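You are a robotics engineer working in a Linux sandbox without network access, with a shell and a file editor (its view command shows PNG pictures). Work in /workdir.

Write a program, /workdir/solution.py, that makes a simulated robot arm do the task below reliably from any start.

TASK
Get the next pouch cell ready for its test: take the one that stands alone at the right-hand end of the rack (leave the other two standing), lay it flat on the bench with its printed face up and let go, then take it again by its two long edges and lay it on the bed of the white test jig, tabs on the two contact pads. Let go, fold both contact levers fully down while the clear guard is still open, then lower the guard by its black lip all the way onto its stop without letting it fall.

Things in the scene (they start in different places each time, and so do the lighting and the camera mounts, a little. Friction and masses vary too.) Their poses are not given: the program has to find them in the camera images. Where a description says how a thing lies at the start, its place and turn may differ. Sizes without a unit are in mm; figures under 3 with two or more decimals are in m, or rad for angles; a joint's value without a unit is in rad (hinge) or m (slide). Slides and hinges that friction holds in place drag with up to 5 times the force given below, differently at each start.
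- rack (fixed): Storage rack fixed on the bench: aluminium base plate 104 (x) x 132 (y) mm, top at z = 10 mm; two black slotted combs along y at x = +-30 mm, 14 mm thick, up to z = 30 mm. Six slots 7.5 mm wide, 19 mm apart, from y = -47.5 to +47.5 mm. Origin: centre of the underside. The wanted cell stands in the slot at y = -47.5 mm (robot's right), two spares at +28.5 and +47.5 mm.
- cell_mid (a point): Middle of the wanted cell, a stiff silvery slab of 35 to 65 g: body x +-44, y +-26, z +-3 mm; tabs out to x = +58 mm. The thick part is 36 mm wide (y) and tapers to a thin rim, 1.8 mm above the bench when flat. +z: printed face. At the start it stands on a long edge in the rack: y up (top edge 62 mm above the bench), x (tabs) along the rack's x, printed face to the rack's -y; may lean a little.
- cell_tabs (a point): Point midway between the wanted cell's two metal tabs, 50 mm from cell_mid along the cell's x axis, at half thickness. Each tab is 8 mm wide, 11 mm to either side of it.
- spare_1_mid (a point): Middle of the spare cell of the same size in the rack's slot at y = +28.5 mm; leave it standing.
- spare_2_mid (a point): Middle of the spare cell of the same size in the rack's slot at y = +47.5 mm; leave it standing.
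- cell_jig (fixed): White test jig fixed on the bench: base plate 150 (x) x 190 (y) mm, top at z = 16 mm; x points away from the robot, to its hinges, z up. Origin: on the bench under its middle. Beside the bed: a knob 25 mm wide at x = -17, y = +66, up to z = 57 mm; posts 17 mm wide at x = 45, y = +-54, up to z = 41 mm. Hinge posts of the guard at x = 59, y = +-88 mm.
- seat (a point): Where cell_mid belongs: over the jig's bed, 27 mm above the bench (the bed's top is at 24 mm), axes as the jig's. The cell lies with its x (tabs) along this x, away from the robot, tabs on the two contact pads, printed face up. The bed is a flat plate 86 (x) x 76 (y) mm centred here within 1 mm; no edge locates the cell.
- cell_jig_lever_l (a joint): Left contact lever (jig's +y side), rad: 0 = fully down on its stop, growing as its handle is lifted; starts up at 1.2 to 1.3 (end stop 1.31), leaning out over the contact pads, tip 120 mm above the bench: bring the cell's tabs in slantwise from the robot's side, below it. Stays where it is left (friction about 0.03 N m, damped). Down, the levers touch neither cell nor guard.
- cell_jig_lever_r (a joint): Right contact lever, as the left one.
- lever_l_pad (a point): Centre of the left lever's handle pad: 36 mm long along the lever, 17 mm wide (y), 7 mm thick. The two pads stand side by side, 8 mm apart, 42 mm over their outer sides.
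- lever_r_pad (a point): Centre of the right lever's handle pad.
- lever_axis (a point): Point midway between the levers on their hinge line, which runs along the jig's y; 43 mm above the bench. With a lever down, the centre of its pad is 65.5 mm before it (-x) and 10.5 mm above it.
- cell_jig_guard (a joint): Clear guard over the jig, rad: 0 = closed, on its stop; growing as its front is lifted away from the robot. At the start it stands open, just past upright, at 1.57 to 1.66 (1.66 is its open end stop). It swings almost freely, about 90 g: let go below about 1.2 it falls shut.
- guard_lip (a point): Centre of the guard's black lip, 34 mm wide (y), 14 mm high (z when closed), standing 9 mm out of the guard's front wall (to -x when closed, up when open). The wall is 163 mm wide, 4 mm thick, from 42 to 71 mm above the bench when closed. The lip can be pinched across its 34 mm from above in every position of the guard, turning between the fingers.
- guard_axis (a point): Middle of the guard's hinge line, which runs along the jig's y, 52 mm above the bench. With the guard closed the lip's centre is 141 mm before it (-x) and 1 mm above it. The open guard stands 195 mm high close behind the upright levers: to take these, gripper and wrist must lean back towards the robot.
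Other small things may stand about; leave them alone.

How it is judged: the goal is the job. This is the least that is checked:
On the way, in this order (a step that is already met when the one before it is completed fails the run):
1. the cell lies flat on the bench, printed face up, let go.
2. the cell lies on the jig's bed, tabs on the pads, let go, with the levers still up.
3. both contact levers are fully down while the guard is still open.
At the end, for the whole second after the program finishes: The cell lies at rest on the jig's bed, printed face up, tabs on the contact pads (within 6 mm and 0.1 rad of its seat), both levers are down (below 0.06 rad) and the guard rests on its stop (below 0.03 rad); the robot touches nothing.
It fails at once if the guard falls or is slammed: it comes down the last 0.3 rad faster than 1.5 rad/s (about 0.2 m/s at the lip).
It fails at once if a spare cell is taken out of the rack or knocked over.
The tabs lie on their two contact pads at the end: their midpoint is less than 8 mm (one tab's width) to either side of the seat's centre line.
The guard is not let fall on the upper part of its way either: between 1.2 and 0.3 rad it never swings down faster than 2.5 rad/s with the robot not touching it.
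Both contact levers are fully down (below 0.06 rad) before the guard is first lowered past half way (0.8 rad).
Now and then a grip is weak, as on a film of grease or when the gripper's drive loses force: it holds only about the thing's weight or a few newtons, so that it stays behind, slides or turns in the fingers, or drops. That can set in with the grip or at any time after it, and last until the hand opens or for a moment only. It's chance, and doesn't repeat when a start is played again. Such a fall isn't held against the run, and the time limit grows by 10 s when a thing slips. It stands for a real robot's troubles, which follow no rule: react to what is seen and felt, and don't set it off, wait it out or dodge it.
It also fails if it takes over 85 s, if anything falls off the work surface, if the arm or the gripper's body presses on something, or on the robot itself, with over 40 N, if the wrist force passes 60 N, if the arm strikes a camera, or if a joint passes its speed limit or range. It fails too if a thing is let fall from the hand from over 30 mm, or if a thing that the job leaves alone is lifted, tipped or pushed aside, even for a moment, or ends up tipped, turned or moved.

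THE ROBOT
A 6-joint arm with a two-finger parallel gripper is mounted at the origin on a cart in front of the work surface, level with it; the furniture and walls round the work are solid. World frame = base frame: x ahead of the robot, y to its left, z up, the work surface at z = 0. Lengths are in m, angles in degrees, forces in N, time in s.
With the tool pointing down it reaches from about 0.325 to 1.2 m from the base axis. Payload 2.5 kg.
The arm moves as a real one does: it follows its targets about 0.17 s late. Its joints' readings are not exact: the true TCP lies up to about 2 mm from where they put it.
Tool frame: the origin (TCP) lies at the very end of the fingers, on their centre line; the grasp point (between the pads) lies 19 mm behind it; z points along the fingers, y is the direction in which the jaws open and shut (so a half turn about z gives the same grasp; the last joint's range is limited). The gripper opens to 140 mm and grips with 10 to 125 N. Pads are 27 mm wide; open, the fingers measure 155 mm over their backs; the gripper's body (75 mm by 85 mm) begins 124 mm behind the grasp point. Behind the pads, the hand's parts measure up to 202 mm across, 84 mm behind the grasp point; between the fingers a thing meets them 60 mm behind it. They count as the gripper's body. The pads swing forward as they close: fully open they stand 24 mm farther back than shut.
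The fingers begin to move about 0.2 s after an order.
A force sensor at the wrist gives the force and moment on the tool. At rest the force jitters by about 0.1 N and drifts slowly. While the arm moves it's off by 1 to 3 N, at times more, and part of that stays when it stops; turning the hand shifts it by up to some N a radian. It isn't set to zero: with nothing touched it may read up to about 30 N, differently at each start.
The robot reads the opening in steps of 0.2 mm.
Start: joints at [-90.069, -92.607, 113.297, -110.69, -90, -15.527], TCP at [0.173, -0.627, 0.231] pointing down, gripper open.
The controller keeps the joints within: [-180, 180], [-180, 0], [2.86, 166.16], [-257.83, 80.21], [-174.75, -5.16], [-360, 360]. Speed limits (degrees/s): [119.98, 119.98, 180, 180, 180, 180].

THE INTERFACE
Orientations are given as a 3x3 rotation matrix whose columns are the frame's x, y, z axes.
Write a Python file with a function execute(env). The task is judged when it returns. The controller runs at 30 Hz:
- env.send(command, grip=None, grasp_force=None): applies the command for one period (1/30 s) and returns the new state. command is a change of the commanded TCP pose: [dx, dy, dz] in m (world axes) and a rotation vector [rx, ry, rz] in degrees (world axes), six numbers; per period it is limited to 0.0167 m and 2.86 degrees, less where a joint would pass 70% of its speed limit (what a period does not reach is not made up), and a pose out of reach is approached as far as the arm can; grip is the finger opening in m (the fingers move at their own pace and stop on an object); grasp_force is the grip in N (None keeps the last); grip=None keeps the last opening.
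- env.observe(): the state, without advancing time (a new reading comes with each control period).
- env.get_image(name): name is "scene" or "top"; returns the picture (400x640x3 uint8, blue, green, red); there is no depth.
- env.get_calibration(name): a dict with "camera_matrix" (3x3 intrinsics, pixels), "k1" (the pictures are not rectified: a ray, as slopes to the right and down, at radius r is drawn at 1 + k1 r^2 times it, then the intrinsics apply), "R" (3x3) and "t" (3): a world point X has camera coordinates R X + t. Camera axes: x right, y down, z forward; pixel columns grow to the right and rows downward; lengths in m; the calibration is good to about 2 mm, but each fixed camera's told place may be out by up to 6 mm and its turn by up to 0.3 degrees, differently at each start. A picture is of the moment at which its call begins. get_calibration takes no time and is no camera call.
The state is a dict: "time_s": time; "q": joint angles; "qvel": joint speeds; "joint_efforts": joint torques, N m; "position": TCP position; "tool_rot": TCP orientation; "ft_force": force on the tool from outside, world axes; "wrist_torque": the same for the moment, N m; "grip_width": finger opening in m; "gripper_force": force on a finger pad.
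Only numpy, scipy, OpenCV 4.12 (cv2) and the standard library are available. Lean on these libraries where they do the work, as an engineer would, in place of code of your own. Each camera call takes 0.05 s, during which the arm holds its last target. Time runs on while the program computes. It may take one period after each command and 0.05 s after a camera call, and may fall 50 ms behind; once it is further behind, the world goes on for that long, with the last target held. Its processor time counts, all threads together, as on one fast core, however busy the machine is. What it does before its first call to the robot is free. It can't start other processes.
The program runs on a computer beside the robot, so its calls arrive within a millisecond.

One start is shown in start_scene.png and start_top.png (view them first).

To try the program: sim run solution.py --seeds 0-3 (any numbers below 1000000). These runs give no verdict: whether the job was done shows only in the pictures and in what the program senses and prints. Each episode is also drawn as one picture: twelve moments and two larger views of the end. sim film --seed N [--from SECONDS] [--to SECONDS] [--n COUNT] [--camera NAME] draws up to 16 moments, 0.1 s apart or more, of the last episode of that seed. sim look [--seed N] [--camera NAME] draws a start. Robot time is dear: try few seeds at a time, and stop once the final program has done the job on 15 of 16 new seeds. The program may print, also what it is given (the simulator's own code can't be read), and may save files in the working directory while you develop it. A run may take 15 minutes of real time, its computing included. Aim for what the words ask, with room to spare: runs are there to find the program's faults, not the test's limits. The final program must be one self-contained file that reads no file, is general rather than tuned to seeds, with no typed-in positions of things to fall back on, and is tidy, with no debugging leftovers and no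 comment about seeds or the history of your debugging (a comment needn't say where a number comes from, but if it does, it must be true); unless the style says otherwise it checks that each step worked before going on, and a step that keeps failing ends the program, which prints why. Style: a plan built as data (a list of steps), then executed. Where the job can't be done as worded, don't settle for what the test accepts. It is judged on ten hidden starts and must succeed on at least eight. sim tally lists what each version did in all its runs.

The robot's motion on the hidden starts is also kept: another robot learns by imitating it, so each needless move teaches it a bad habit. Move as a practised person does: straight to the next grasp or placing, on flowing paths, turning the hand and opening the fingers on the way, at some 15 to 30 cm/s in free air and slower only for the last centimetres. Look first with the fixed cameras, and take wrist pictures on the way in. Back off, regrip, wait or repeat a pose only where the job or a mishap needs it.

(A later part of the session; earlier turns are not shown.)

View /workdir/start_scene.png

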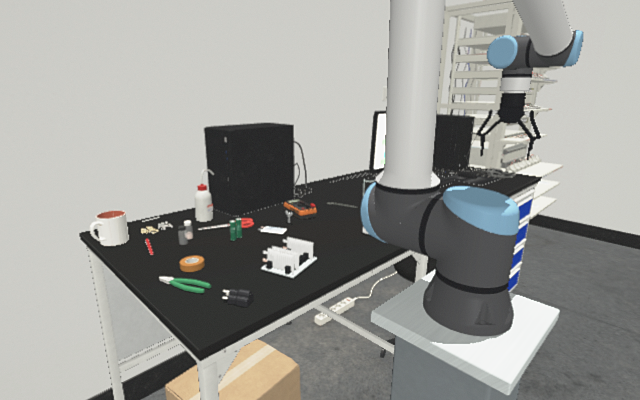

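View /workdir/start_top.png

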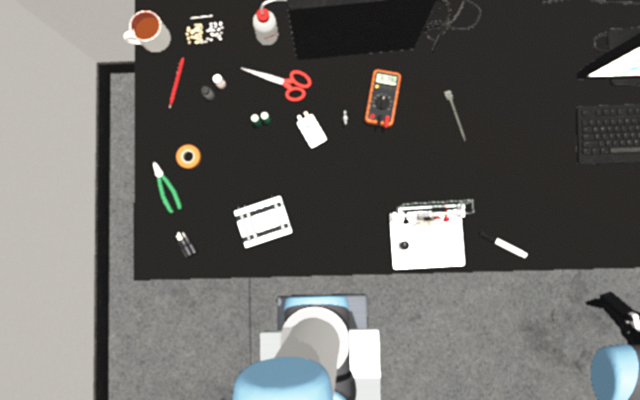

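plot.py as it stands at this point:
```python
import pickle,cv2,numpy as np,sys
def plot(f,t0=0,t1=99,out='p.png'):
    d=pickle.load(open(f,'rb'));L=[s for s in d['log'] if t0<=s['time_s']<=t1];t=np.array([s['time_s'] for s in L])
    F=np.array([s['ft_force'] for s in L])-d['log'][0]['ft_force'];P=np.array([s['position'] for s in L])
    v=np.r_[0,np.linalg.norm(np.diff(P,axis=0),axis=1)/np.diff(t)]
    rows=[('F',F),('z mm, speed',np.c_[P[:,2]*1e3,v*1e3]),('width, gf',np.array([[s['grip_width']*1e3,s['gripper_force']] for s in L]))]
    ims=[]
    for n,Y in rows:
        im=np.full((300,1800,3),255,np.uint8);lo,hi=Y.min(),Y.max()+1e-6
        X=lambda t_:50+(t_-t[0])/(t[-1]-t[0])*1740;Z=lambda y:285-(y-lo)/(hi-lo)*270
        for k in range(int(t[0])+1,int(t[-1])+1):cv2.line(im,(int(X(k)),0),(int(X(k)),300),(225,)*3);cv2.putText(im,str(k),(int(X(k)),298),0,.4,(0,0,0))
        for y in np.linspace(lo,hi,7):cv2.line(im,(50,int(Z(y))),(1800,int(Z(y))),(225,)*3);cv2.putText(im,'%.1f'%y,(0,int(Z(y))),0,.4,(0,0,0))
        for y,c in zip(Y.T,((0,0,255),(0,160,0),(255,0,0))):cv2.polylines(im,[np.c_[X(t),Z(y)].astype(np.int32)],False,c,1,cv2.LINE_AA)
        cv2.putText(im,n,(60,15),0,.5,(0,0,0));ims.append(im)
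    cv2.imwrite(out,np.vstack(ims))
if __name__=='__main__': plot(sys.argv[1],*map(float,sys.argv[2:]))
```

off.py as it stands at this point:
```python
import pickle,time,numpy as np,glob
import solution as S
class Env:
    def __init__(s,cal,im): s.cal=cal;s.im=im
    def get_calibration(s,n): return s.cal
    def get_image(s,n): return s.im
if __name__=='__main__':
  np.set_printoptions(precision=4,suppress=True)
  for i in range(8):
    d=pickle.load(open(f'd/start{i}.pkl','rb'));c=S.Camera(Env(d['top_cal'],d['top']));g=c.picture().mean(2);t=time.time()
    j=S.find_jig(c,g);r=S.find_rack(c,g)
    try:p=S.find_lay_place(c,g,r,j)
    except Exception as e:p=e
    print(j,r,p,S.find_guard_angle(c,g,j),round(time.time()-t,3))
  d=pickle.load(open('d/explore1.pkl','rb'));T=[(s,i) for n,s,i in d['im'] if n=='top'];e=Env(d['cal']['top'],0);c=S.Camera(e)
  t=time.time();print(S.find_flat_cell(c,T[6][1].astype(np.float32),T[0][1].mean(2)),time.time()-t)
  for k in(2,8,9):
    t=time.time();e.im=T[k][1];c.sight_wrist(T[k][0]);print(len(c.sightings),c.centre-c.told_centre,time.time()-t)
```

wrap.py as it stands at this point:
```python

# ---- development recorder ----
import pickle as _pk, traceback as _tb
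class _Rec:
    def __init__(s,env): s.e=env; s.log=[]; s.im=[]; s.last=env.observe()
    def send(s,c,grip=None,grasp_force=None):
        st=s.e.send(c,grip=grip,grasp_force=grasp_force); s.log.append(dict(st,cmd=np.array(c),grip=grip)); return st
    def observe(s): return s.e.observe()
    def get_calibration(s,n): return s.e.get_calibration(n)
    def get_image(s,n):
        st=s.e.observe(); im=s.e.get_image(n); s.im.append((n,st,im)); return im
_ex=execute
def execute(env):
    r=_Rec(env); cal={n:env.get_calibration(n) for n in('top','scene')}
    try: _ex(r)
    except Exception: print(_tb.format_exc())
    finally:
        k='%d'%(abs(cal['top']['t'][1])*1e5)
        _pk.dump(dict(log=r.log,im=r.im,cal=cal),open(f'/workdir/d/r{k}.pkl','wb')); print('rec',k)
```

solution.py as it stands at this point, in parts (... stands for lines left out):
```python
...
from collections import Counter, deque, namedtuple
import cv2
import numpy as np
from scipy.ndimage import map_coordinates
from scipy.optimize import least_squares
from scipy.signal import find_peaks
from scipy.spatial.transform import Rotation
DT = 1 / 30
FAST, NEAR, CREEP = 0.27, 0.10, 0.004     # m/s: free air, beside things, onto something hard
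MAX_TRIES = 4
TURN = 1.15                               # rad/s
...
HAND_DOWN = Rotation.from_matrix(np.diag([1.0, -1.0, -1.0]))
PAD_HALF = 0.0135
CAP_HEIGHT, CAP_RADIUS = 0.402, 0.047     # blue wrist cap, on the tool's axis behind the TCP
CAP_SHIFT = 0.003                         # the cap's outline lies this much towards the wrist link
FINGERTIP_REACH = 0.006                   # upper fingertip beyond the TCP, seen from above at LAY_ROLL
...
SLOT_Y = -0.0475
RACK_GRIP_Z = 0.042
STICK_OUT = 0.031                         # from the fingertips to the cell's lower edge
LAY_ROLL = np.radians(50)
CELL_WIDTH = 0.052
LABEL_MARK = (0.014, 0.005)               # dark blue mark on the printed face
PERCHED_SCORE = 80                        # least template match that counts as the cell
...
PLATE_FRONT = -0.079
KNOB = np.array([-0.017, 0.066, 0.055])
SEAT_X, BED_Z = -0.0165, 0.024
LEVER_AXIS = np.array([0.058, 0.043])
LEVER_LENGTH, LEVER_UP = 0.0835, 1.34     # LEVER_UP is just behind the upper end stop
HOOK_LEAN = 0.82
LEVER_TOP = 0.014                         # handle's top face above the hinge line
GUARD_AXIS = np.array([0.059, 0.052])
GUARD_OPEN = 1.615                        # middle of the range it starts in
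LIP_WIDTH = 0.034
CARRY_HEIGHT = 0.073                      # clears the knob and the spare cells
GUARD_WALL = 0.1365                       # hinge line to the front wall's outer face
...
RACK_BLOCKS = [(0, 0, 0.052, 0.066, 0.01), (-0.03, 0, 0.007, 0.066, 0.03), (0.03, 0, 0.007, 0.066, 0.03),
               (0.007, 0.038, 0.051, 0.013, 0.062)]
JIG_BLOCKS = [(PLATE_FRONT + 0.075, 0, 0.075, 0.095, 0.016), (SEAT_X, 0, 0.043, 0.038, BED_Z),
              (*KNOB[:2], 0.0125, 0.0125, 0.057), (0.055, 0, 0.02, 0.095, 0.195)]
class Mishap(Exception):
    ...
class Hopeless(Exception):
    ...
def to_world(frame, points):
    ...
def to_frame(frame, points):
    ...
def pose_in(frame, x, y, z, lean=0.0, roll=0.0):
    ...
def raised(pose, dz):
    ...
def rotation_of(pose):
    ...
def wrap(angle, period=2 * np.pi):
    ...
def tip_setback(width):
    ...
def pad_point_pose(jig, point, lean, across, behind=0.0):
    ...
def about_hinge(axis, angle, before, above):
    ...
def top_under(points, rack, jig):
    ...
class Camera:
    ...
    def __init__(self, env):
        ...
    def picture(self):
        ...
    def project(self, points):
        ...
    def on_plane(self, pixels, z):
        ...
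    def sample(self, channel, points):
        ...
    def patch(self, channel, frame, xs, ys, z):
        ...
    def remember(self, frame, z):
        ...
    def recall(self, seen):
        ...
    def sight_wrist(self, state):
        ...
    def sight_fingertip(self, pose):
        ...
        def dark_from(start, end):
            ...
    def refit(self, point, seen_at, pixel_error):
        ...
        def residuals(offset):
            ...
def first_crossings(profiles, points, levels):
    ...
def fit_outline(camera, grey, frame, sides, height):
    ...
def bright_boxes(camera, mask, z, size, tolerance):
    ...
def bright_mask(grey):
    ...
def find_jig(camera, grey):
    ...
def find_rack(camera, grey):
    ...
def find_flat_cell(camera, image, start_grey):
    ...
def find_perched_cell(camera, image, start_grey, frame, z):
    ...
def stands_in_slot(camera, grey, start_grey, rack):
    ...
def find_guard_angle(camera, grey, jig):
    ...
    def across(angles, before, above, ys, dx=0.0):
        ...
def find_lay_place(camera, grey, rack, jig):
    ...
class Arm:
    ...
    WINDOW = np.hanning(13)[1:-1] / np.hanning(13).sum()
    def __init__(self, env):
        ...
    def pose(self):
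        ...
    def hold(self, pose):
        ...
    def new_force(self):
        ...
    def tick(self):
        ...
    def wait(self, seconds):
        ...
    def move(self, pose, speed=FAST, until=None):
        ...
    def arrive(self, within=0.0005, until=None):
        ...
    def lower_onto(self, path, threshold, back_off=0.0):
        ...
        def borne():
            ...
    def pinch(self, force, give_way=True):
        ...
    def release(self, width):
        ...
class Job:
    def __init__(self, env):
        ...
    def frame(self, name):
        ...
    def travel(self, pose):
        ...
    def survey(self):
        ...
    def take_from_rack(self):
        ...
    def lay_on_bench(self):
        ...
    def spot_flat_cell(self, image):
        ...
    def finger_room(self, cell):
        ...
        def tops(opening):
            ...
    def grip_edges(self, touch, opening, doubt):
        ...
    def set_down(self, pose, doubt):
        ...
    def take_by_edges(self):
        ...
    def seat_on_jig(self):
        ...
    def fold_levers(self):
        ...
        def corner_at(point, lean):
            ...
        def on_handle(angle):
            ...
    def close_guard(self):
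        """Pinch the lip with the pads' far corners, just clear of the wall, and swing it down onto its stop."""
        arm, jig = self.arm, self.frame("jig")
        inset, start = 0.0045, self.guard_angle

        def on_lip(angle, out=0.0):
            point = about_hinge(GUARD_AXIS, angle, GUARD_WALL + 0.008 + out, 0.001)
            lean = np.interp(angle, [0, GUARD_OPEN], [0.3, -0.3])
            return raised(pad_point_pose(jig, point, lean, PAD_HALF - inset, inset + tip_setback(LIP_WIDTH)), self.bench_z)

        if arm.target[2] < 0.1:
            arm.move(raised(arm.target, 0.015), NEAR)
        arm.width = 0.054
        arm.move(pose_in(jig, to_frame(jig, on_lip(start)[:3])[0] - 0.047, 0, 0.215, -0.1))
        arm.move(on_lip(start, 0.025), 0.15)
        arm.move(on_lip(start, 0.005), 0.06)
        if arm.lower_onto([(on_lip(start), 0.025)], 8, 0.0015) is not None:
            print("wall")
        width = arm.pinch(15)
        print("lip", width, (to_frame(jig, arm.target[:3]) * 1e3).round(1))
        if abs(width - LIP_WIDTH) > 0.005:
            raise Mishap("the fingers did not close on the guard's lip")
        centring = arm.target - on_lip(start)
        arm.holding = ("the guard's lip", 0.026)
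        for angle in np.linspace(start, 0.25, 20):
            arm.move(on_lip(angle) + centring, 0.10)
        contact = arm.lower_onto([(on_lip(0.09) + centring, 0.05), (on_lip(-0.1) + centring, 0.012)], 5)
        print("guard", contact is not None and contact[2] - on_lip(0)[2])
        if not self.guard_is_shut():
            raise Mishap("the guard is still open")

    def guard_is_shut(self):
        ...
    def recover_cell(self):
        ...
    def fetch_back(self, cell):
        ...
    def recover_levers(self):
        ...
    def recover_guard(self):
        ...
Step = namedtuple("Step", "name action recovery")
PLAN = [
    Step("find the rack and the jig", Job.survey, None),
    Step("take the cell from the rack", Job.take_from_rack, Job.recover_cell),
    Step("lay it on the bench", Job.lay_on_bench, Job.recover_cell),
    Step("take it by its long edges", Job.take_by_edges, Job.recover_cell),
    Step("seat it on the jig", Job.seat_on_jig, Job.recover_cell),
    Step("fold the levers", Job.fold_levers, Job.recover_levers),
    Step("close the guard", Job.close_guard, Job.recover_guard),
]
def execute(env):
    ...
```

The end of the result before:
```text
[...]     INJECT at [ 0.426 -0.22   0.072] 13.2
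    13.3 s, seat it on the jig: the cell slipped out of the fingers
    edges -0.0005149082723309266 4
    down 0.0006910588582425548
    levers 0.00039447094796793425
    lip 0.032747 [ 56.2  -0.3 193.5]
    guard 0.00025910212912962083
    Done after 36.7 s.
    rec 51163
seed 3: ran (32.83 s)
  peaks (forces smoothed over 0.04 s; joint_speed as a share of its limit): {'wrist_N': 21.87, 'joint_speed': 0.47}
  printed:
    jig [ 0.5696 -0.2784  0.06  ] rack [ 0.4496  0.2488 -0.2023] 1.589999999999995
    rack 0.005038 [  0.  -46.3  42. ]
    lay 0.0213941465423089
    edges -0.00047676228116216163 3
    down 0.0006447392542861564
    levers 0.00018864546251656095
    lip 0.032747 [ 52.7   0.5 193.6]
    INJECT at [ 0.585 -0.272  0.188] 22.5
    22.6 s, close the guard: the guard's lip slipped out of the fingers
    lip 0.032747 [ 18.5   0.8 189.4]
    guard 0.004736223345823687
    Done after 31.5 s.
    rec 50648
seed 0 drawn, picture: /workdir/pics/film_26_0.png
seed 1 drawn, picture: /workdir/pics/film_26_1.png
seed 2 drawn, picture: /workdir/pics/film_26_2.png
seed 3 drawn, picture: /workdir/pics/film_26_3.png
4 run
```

```bash
cd /workdir; python3 plot.py d/r52747.pkl 20 33; python3 - <<'E'
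import pickle,cv2,numpy as np
L=[pickle.load(open('keep/drop50648.pkl','rb'))['im'][-2][2],pickle.load(open('d/r49252.pkl','rb'))['im'][-1][2],pickle.load(open('d/r51163.pkl','rb'))['im'][5][2],pickle.load(open('d/r50648.pkl','rb'))['im'][-2][2]]
L=[cv2.resize(i[80:330,130:520],None,fx=2.2,fy=2.2,interpolation=cv2.INTER_CUBIC) for i in L]
cv2.imwrite('a.png',np.vstack([np.hstack(L[:2]),np.hstack(L[2:])]))
E
```

View /workdir/p.png

View /workdir/a.png

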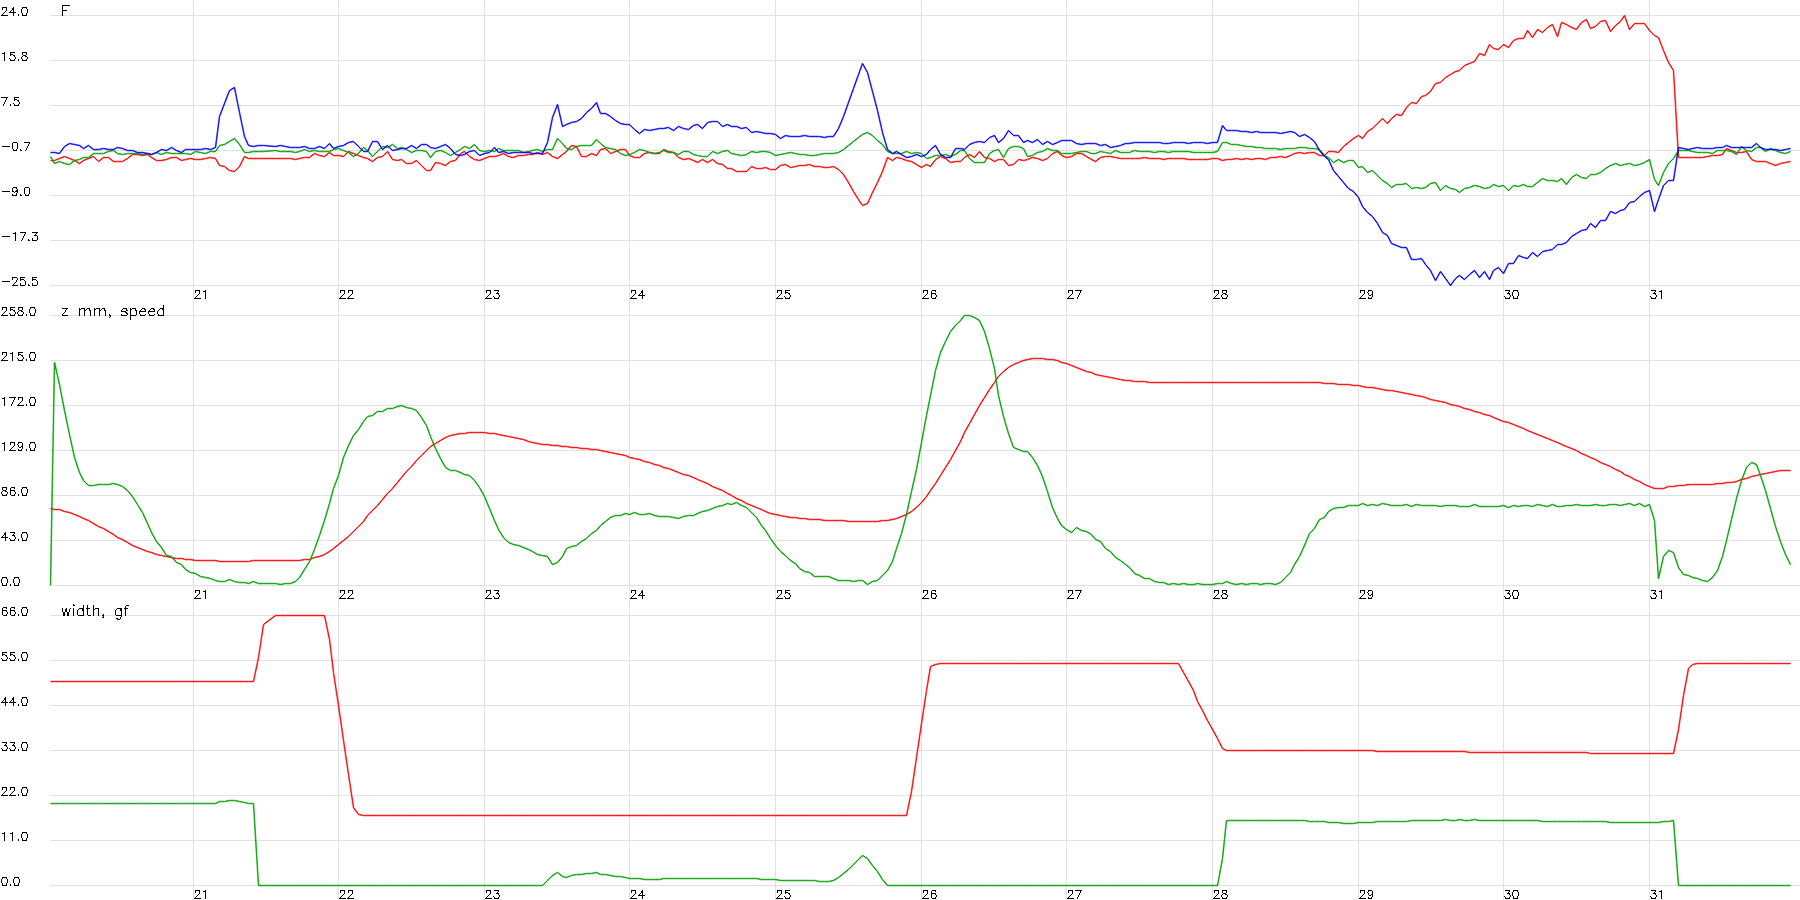

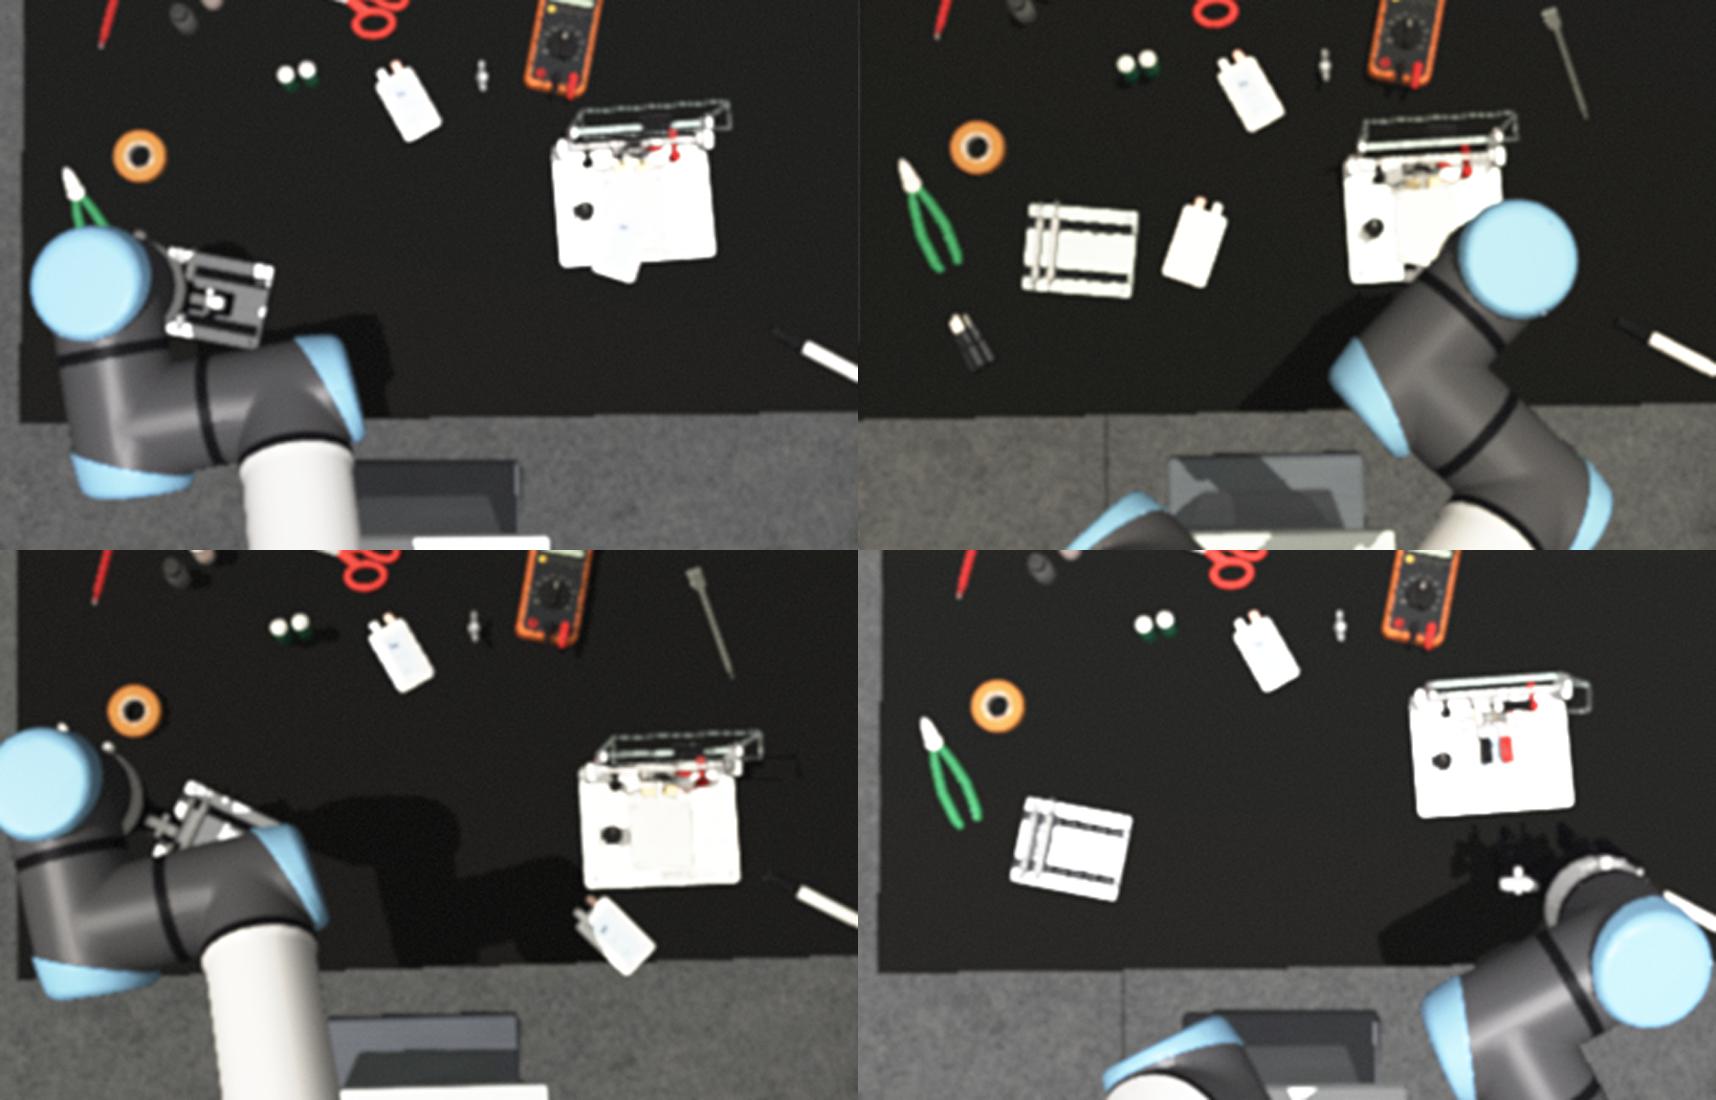

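```bash
cd /workdir; cat > inj1.py <<'E'

_p=Arm.pinch;_r=Arm.release;_J=[]
def probe(arm,d,tag):
    arm.wait(.5);p0=arm.target.copy();f0=arm.state['ft_force']
    hit=arm.move(p0+np.r_[d*.012,0,0,0],.004,lambda:(f0-arm.state['ft_force'])@d>3)
    print(tag,hit,round((arm.state['position']-p0[:3])@d*1e3,1),(arm.state['ft_force']-f0).round(1));arm.hold(p0);arm.wait(.6)
def pinch(arm,force,give_way=True):
    if force==15: probe(arm,np.array([0,0,-1.]),'open clearance');_J.append(1)
    return _p(arm,force,give_way)
def release(arm,w):
    _r(arm,w)
    if _J: y=arm.target[3];probe(arm,np.array([np.cos(y),np.sin(y),0]),'shut clearance')
Arm.pinch=pinch;Arm.release=release
E
python3 - <<'E'
s=open('solution.py').read()
s=s.replace("""        for angle in np.linspace(start, 0.25, 20):
            arm.move(on_lip(angle) + centring, 0.10)
        contact = arm.lower_onto([(on_lip(0.09) + centring, 0.05), (on_lip""","""        for angle in np.linspace(start, 0.25, 20):
            arm.move(on_lip(angle) + centring, 0.10)
        arm.move(on_lip(0.09) + centring, 0.05)
        contact = arm.lower_onto([(on_lip""")
open('solution.py','w').write(s)
E
cp d/r52747.pkl keep/bad0.pkl
cat solution.py inj1.py wrap.py > dev.py; sim run dev.py --seeds 0-1 | grep -E "seed|clear|guard|lip|peak|Err"
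cat > fr.py <<'E'
import pickle,sys,numpy as np,solution as S
np.set_printoptions(precision=0,suppress=True,linewidth=200)
for f in sys.argv[1:]:
    L=pickle.load(open(f,'rb'))['log'];I=[i for i,s in enumerate(L) if .028<s['grip_width']<.036 and s['gripper_force']>10]
    if not I: continue
    f0=L[I[0]-10]['ft_force'];th=[];F=[]
    for i in I:
        s=L[i];a=S.Arm.__new__(S.Arm);a.state=s;p=a.pose();t=(.3-p[4])/.6*1.61;x=S.to_frame((0,0,p[3]),s['ft_force']-f0);th.append(t);F.append([-x[0]*np.cos(t)+x[2]*np.sin(t),x[0]*np.sin(t)+x[2]*np.cos(t),x[1]])
    F=np.array(F);g=np.arange(1.5,0.05,-.15);print(f,*[np.interp(-g,-np.array(th),F[:,k]) for k in range(3)])
E
python3 fr.py keep/r*.pkl keep/bad0.pkl d/r52747.pkl d/r49252.pkl d/r51163.pkl
```

```text
seed 0: ran (34.68 s)
  peaks (forces smoothed over 0.04 s; joint_speed as a share of its limit): {'wrist_N': 31.6, 'joint_speed': 0.47}
    open clearance True 4.9 [0.2 1.  4.1]
    lip 0.032747 [5.340e+01 1.000e-01 1.936e+02]
    guard 0.00015570508190443366
    shut clearance True 7.8 [-3.5 -0.1  1.2]
seed 1: ran (34.35 s)
  peaks (forces smoothed over 0.04 s; joint_speed as a share of its limit): {'wrist_N': 29.35, 'joint_speed': 0.46}
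    open clearance True 4.7 [0.1 0.8 3.8]
    lip 0.032747 [ 6.130e+01 -1.000e-01  1.932e+02]
    guard 0.0005801684284354805
    shut clearance True 7.0 [-3.4 -0.1  1.4]
seed 0 drawn, picture: /workdir/pics/film_28_0.png
seed 1 drawn, picture: /workdir/pics/film_28_1.png
keep/r49252.pkl [ -0.  -4.  -7.  -9. -10. -10.  -8.  -7.  -5.  -4.] [2. 1. 1. 2. 1. 2. 1. 1. 1. 1.] [-1. -2. -2. -3. -4. -2. -1. -1. -0.  0.]
keep/r50314.pkl [2. 1. 1. 1. 2. 2. 2. 2. 2. 1.] [ 2.  1.  1.  1.  0.  0.  1.  0.  0. -0.] [-4. -3. -4. -3. -3. -3. -3. -3. -3. -3.]
keep/r50488.pkl [-2. -5. -7. -8. -8. -6. -7. -5. -4. -4.] [ 1.  1.  1.  1.  1.  1.  1.  0.  0. -0.] [-6. -6. -6. -8. -6. -7. -5. -5. -5. -4.]
keep/r50648.pkl [  1.  -3.  -7. -10. -12. -12. -11.  -8.  -7.  -7.] [1. 1. 1. 1. 1. 1. 1. 0. 0. 0.] [-4. -5. -5. -4. -5. -3. -1. -0.  0.  1.]
keep/r51163.pkl [ -2.  -8. -11. -13. -14. -14. -12. -10.  -9.  -7.] [ 1.  0.  2.  1.  1. -0. -0.  1. -0. -0.] [-5. -7. -8. -9. -9. -9. -8. -7. -5. -5.]
keep/r51750.pkl [ -2.  -5.  -9. -12. -12. -10.  -8.  -7.  -4.  -2.] [ 1.  1.  0.  1.  1. -1. -1. -1. -0. -0.] [-6. -6. -9. -8. -9. -8. -7. -7. -7. -6.]
keep/r53199.pkl [ -6. -14. -19. -23. -24. -25. -23. -20. -17. -13.] [ 1.  2.  1.  1.  0.  0. -0.  0.  0. -0.] [ -7. -11. -13. -14. -13. -13. -12. -10.  -8.  -7.]
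keep/bad0.pkl [ -3. -14. -23. -30. -31. -30. -29. -27. -24. -17.] [ 1.  2.  1.  0.  0. -0. -1. -1. -4. -2.] [-1. -4. -8. -8. -8. -9. -7. -5. -8. -3.]
d/r52747.pkl [ -3. -14. -23. -29. -30. -30. -29. -28. -25. -21.] [ 1.  1.  1.  1.  1.  1.  0. -0. -1. -1.] [-0. -4. -8. -9. -9. -8. -8. -5. -4. -2.]
d/r49252.pkl [ -5. -13. -19. -26. -28. -28. -27. -23. -18. -14.] [2. 2. 2. 1. 1. 2. 0. 0. 1. 1.] [-0. -3. -4. -6. -5. -4. -2. -0.  1.  2.]
d/r51163.pkl [ -3. -11. -18. -23. -25. -25. -26. -22. -19. -15.] [ 0.  1.  0.  1. -0. -1. -0.  1. -0.  0.] [-1. -4. -6. -7. -8. -7. -5. -4. -3. -1.]
```

```bash
cd /workdir; cat > inj2.py <<'E'

def execute(env):
    job=Job(env);arm=job.arm
    for st in PLAN[:5]: st.action(job)
    jig=job.frame('jig');arm.move(raised(arm.target,.05));arm.width=0.0;r=[]
    for s in(-1,1):
        x0=-.017+s*.033;arm.move(pose_in(jig,x0,.066,.075),.1);arm.move(pose_in(jig,x0,.066,.048),.06);arm.wait(.7);f0=arm.state['ft_force']
        hit=arm.move(pose_in(jig,x0-s*.015,.066,.048),.004,lambda:np.linalg.norm(f0-arm.state['ft_force'])>2)
        r.append(to_frame(jig,arm.state['position'])[0]*1e3);arm.hold(pose_in(jig,x0,.066,.048));arm.wait(.3);arm.move(pose_in(jig,x0,.066,.075),.1)
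    xs=np.linspace(-.02,.02,81);c=Camera(env);j0=find_jig(c,job.start_grey);k=np.clip(140-c.patch(job.start_grey,j0,xs-.017,xs+.066,.055),0,40)
    print('knob',r,np.mean(r),(r[1]-r[0])/2,'seen',-17+1e3*(k.sum(1)@xs)/k.sum())
E
cat solution.py inj2.py wrap.py > dev.py; sim run dev.py --seeds 0-1 | grep -E "seed|knob|peak|Err"
```

```text
seed 0: ran (25.5 s)
  peaks (forces smoothed over 0.04 s; joint_speed as a share of its limit): {'wrist_N': 17.43, 'joint_speed': 0.47}
    knob [np.float64(-39.451685803388955), np.float64(12.223821140496357)] -13.6139323314463 25.837753471942655 seen -17.272527543969915
seed 1: ran (25.27 s)
  peaks (forces smoothed over 0.04 s; joint_speed as a share of its limit): {'wrist_N': 17.55, 'joint_speed': 0.46}
    knob [np.float64(-40.303087530150044), np.float64(11.385622867432748)] -14.458732331358648 25.844355198791398 seen -17.980945479415997
seed 0 drawn, picture: /workdir/pics/film_30_0.png
seed 1 drawn, picture: /workdir/pics/film_30_1.png
```

```bash
cd /workdir; python3 - <<'E'
import pickle,numpy as np,cv2,solution as S
from off import Env
np.set_printoptions(precision=1,suppress=True,linewidth=200)
rows=[]
for k in (49252,51163,50648,53199,51750,50488,50314):
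    d=pickle.load(open(f'keep/r{k}.pkl','rb'));c=S.Camera(Env(d['cal']['top'],0));col=[]
    for i,(y,b) in((2,(0,0)),(4,(0,0))):
        n,s,im=d['im'][i];R=s['tool_rot'];g=im.astype(np.float32)
        if i==2:
            u=np.linspace(.05,-.05,200);v=np.linspace(.28,-.04,640);off=np.interp(v,[0,.06,.12,.15,.2],[.008,.025,.06,.045,.04])
            P=s['position']+u[:,None,None]*R[:,0]+(-v[:,None]*R[:,2]+off[:,None]*R[:,1])[None]
        else:
            u=np.linspace(.05,-.05,200);v=np.linspace(0,.12,240);P=s['position']-.125*R[:,2]+u[:,None,None]*R[:,0]+(v[:,None]*R[:,1])[None]
        a=np.dstack([c.sample(g[...,j],P) for j in range(3)]);a=255*(a/255)**.6;a[100,::3]=(0,0,255);col.append(a)
    rows.append(np.hstack(col))
cv2.imwrite('a.png',np.vstack(rows).astype(np.uint8))
E
```

View /workdir/a.png

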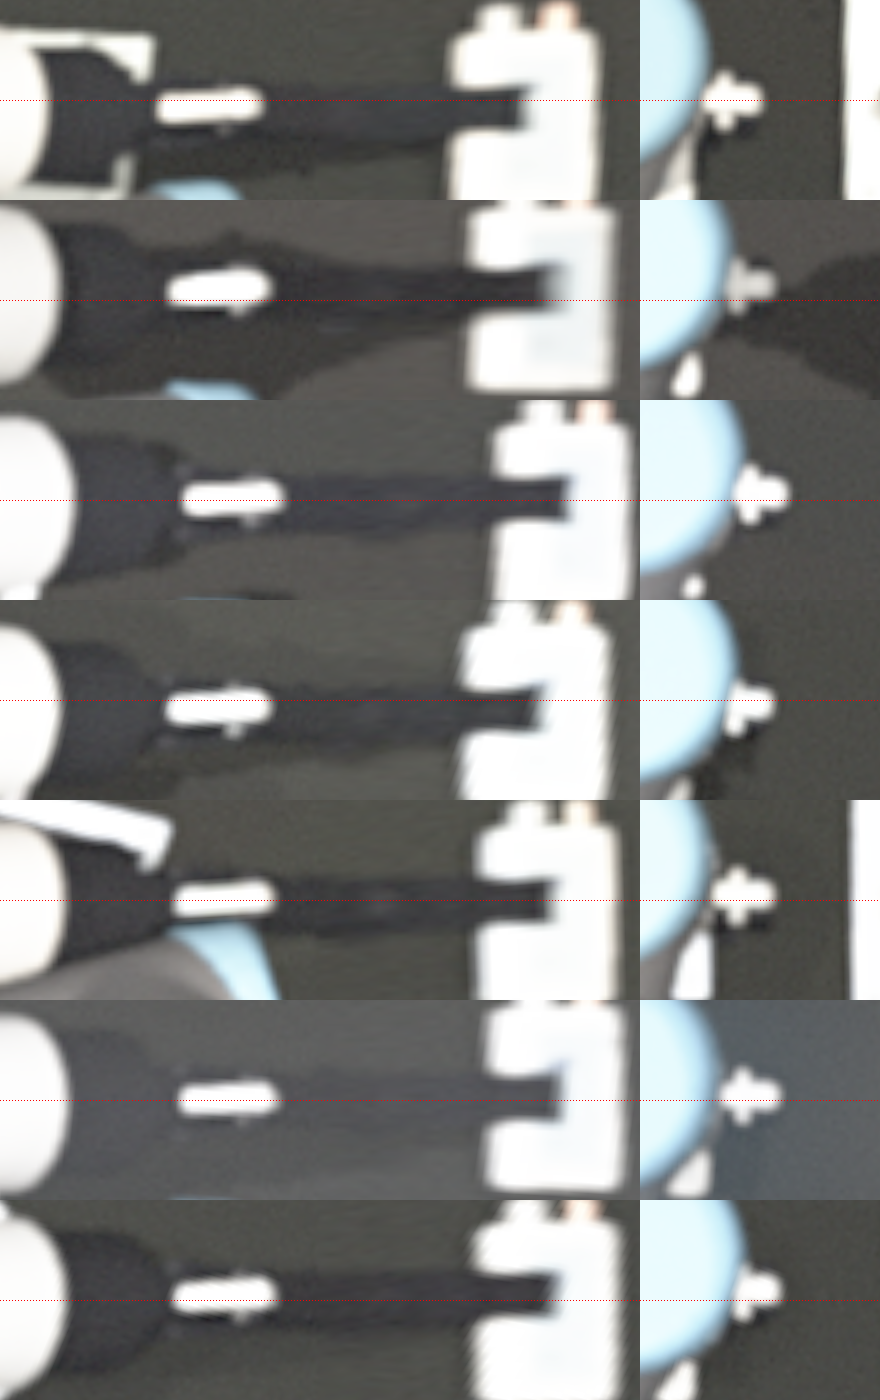

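```bash
cd /workdir; python3 - <<'E'
import pickle,numpy as np,cv2,solution as S
from off import Env
np.set_printoptions(precision=1,suppress=True,linewidth=200)
out=[]
for k in (52747,49252):
    d=pickle.load(open(f'd/r{k}.pkl','rb'));e=Env(d['cal']['top'],0);c=S.Camera(e)
    for n,s,im in d['im'][:4]:
        g=im.astype(np.float32).mean(2);j=S.find_jig(c,g);xs=np.linspace(-.02,.02,81);kk=np.clip(140-c.patch(g,j,xs-.017,xs+.066,.055),0,40)
        print(j*1e3,S.to_world(j,[-.017+kk.sum(1)@xs/kk.sum(),.066+kk.sum(0)@xs/kk.sum(),0])*1e3)
    for n,s,im in d['im'][1:]:
        e.im=im
        if s['tool_rot'][2,2]<-.99:c.sight_wrist(s)
        elif s['grip_width']<.008:a=S.Arm.__new__(S.Arm);a.state=s;c.sight_fingertip(a.pose())
        t=S.Camera(e);p,px,_=c.sightings[-1];print(len(c.sightings),(t.on_plane(px,p[2])[0]-p)[:2]*1e3,c.recall(t.remember(j,.016))*1e3)
    L=d['log'];F=np.array([s['ft_force'] for s in L]);i=[i for i in range(10,len(L)) if L[i]['time_s']>16 and np.linalg.norm(F[i]-F[i-10])>2.5 and L[i]['position'][2]<.049]
    for q in i[::4]:print(L[q]['time_s'],L[q]['position']*1e3,F[q]-F[q-10],L[q]['tool_rot'][:,2]*1e3)
E
```

```bash
cd /workdir; sim film --seed 1 --from 17.2 --to 17.4 --n 1 --camera scene; sim film --seed 1 --from 0 --to 0.1 --n 1 --camera top; python3 -c "
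import cv2,glob
for f in glob.glob('pics/part*'):print(f,cv2.imread(f).shape)"
```

```text
[ 474.8 -201.7  104.7] [ 450.7 -137.8    0. ]
[ 475.  -201.5  105.7] [ 451.6 -137.6    0. ]
[ 475.  -201.6  105.7] [ 451.2 -137.7    0. ]
[ 475.  -201.6  105.9] [ 451.3 -137.7    0. ]
1 [5.5 2. ] [ 469.5 -203.4  106.3]
2 [4.5 1. ] [ 470.4 -202.6  106.4]
2 [4.5 1. ] [ 470.4 -202.6  106.4]
3 [5.2 1.6] [ 470.2 -202.6  106.4]
4 [4.4 0.7] [ 470.2 -202.6  106.3]
19.8667 [ 423.8 -141.2   48. ] [-2.6 -0.5  1.4] [   -0.2     0.  -1000. ]
20.2333 [ 413.9 -142.2   48. ] [ 4.3  0.2 -2.9] [    0.1    -0.  -1000. ]
23.6667 [ 475.3 -135.6   48.1] [ 1.5 -0.2 -2.3] [    0.5     0.1 -1000. ]
[ 534.  -197.4   44.9] [ 513.  -130.6    0. ]
[ 534.  -197.4   45.1] [ 513.5 -130.5    0. ]
[ 534.  -197.4   45.1] [ 513.3 -130.6    0. ]
[ 534.  -197.4   45.1] [ 513.4 -130.6    0. ]
1 [-2.7  6.3] [ 536.7 -203.7   44.8]
2 [-3.3  8.9] [ 537.2 -206.1   44.8]
2 [-3.3  8.9] [ 537.2 -206.1   44.8]
3 [-2.4  6.6] [ 537.1 -206.    44.8]
4 [-2.4  6.9] [ 537.1 -205.9   44.7]
19.4333 [ 493.9 -141.7   48. ] [-3.1 -0.2  2.2] [   -0.3    -0.  -1000. ]
23.4 [ 545.5 -139.5   48.1] [ 3.6 -0.1 -2.4] [    0.3    -0.  -1000. ]
```

```text
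picture: /workdir/pics/part_1_1.png
picture: /workdir/pics/part_2_1.png
pics/part_0_1.png (900, 1200, 3)
pics/part_2_1.png (450, 1200, 3)
pics/part_1_1.png (450, 1200, 3)
```

```bash
cd /workdir; cat > inj2.py <<'E'

def execute(env):
    job=Job(env);arm=job.arm;jig=np.array([.5371,-.2059,.0447]);arm.width=0.0
    def probe(tag,x0,y,z,s,turn):
        P=lambda x,zz:pose_in(jig,x,y,zz)+[0,0,0,turn,0,0]
        arm.move(P(x0,.075));arm.move(P(x0,z),.08);arm.wait(.6);f0=arm.state['ft_force']
        hit=arm.move(P(x0+s*.02,z),.006,lambda:np.linalg.norm(f0-arm.state['ft_force'])>2)
        print(tag,turn,hit,round(to_frame(jig,arm.state['position'])[0]*1e3+s*13.5,1));arm.hold(P(x0,z));arm.wait(.3);arm.move(P(x0,.075),.15)
    arm.move(pose_in(jig,-.1,0,.15))
    probe('plate',-.1,0,.008,1,0);probe('bed',-.08,0,.019,1,0);probe('knob',-.05,.066,.048,1,0)
    arm.move(pose_in(jig,-.1,0,.1))
    probe('plate',-.1,0,.008,1,-np.pi)
E
cat solution.py inj2.py wrap.py > dev.py; sim run dev.py --seeds 1
```

```text
seed 1: ran (22.43 s)
  peaks (forces smoothed over 0.04 s; joint_speed as a share of its limit): {'wrist_N': 8.78, 'joint_speed': 0.36}
  printed:
    plate 0 True -77.4
    bed 0 True -57.4
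    knob 0 True -26.7
    plate -3.141592653589793 True -77.4
    rec 49252
seed 1 drawn, picture: /workdir/pics/film_31_1.png
1 run
```

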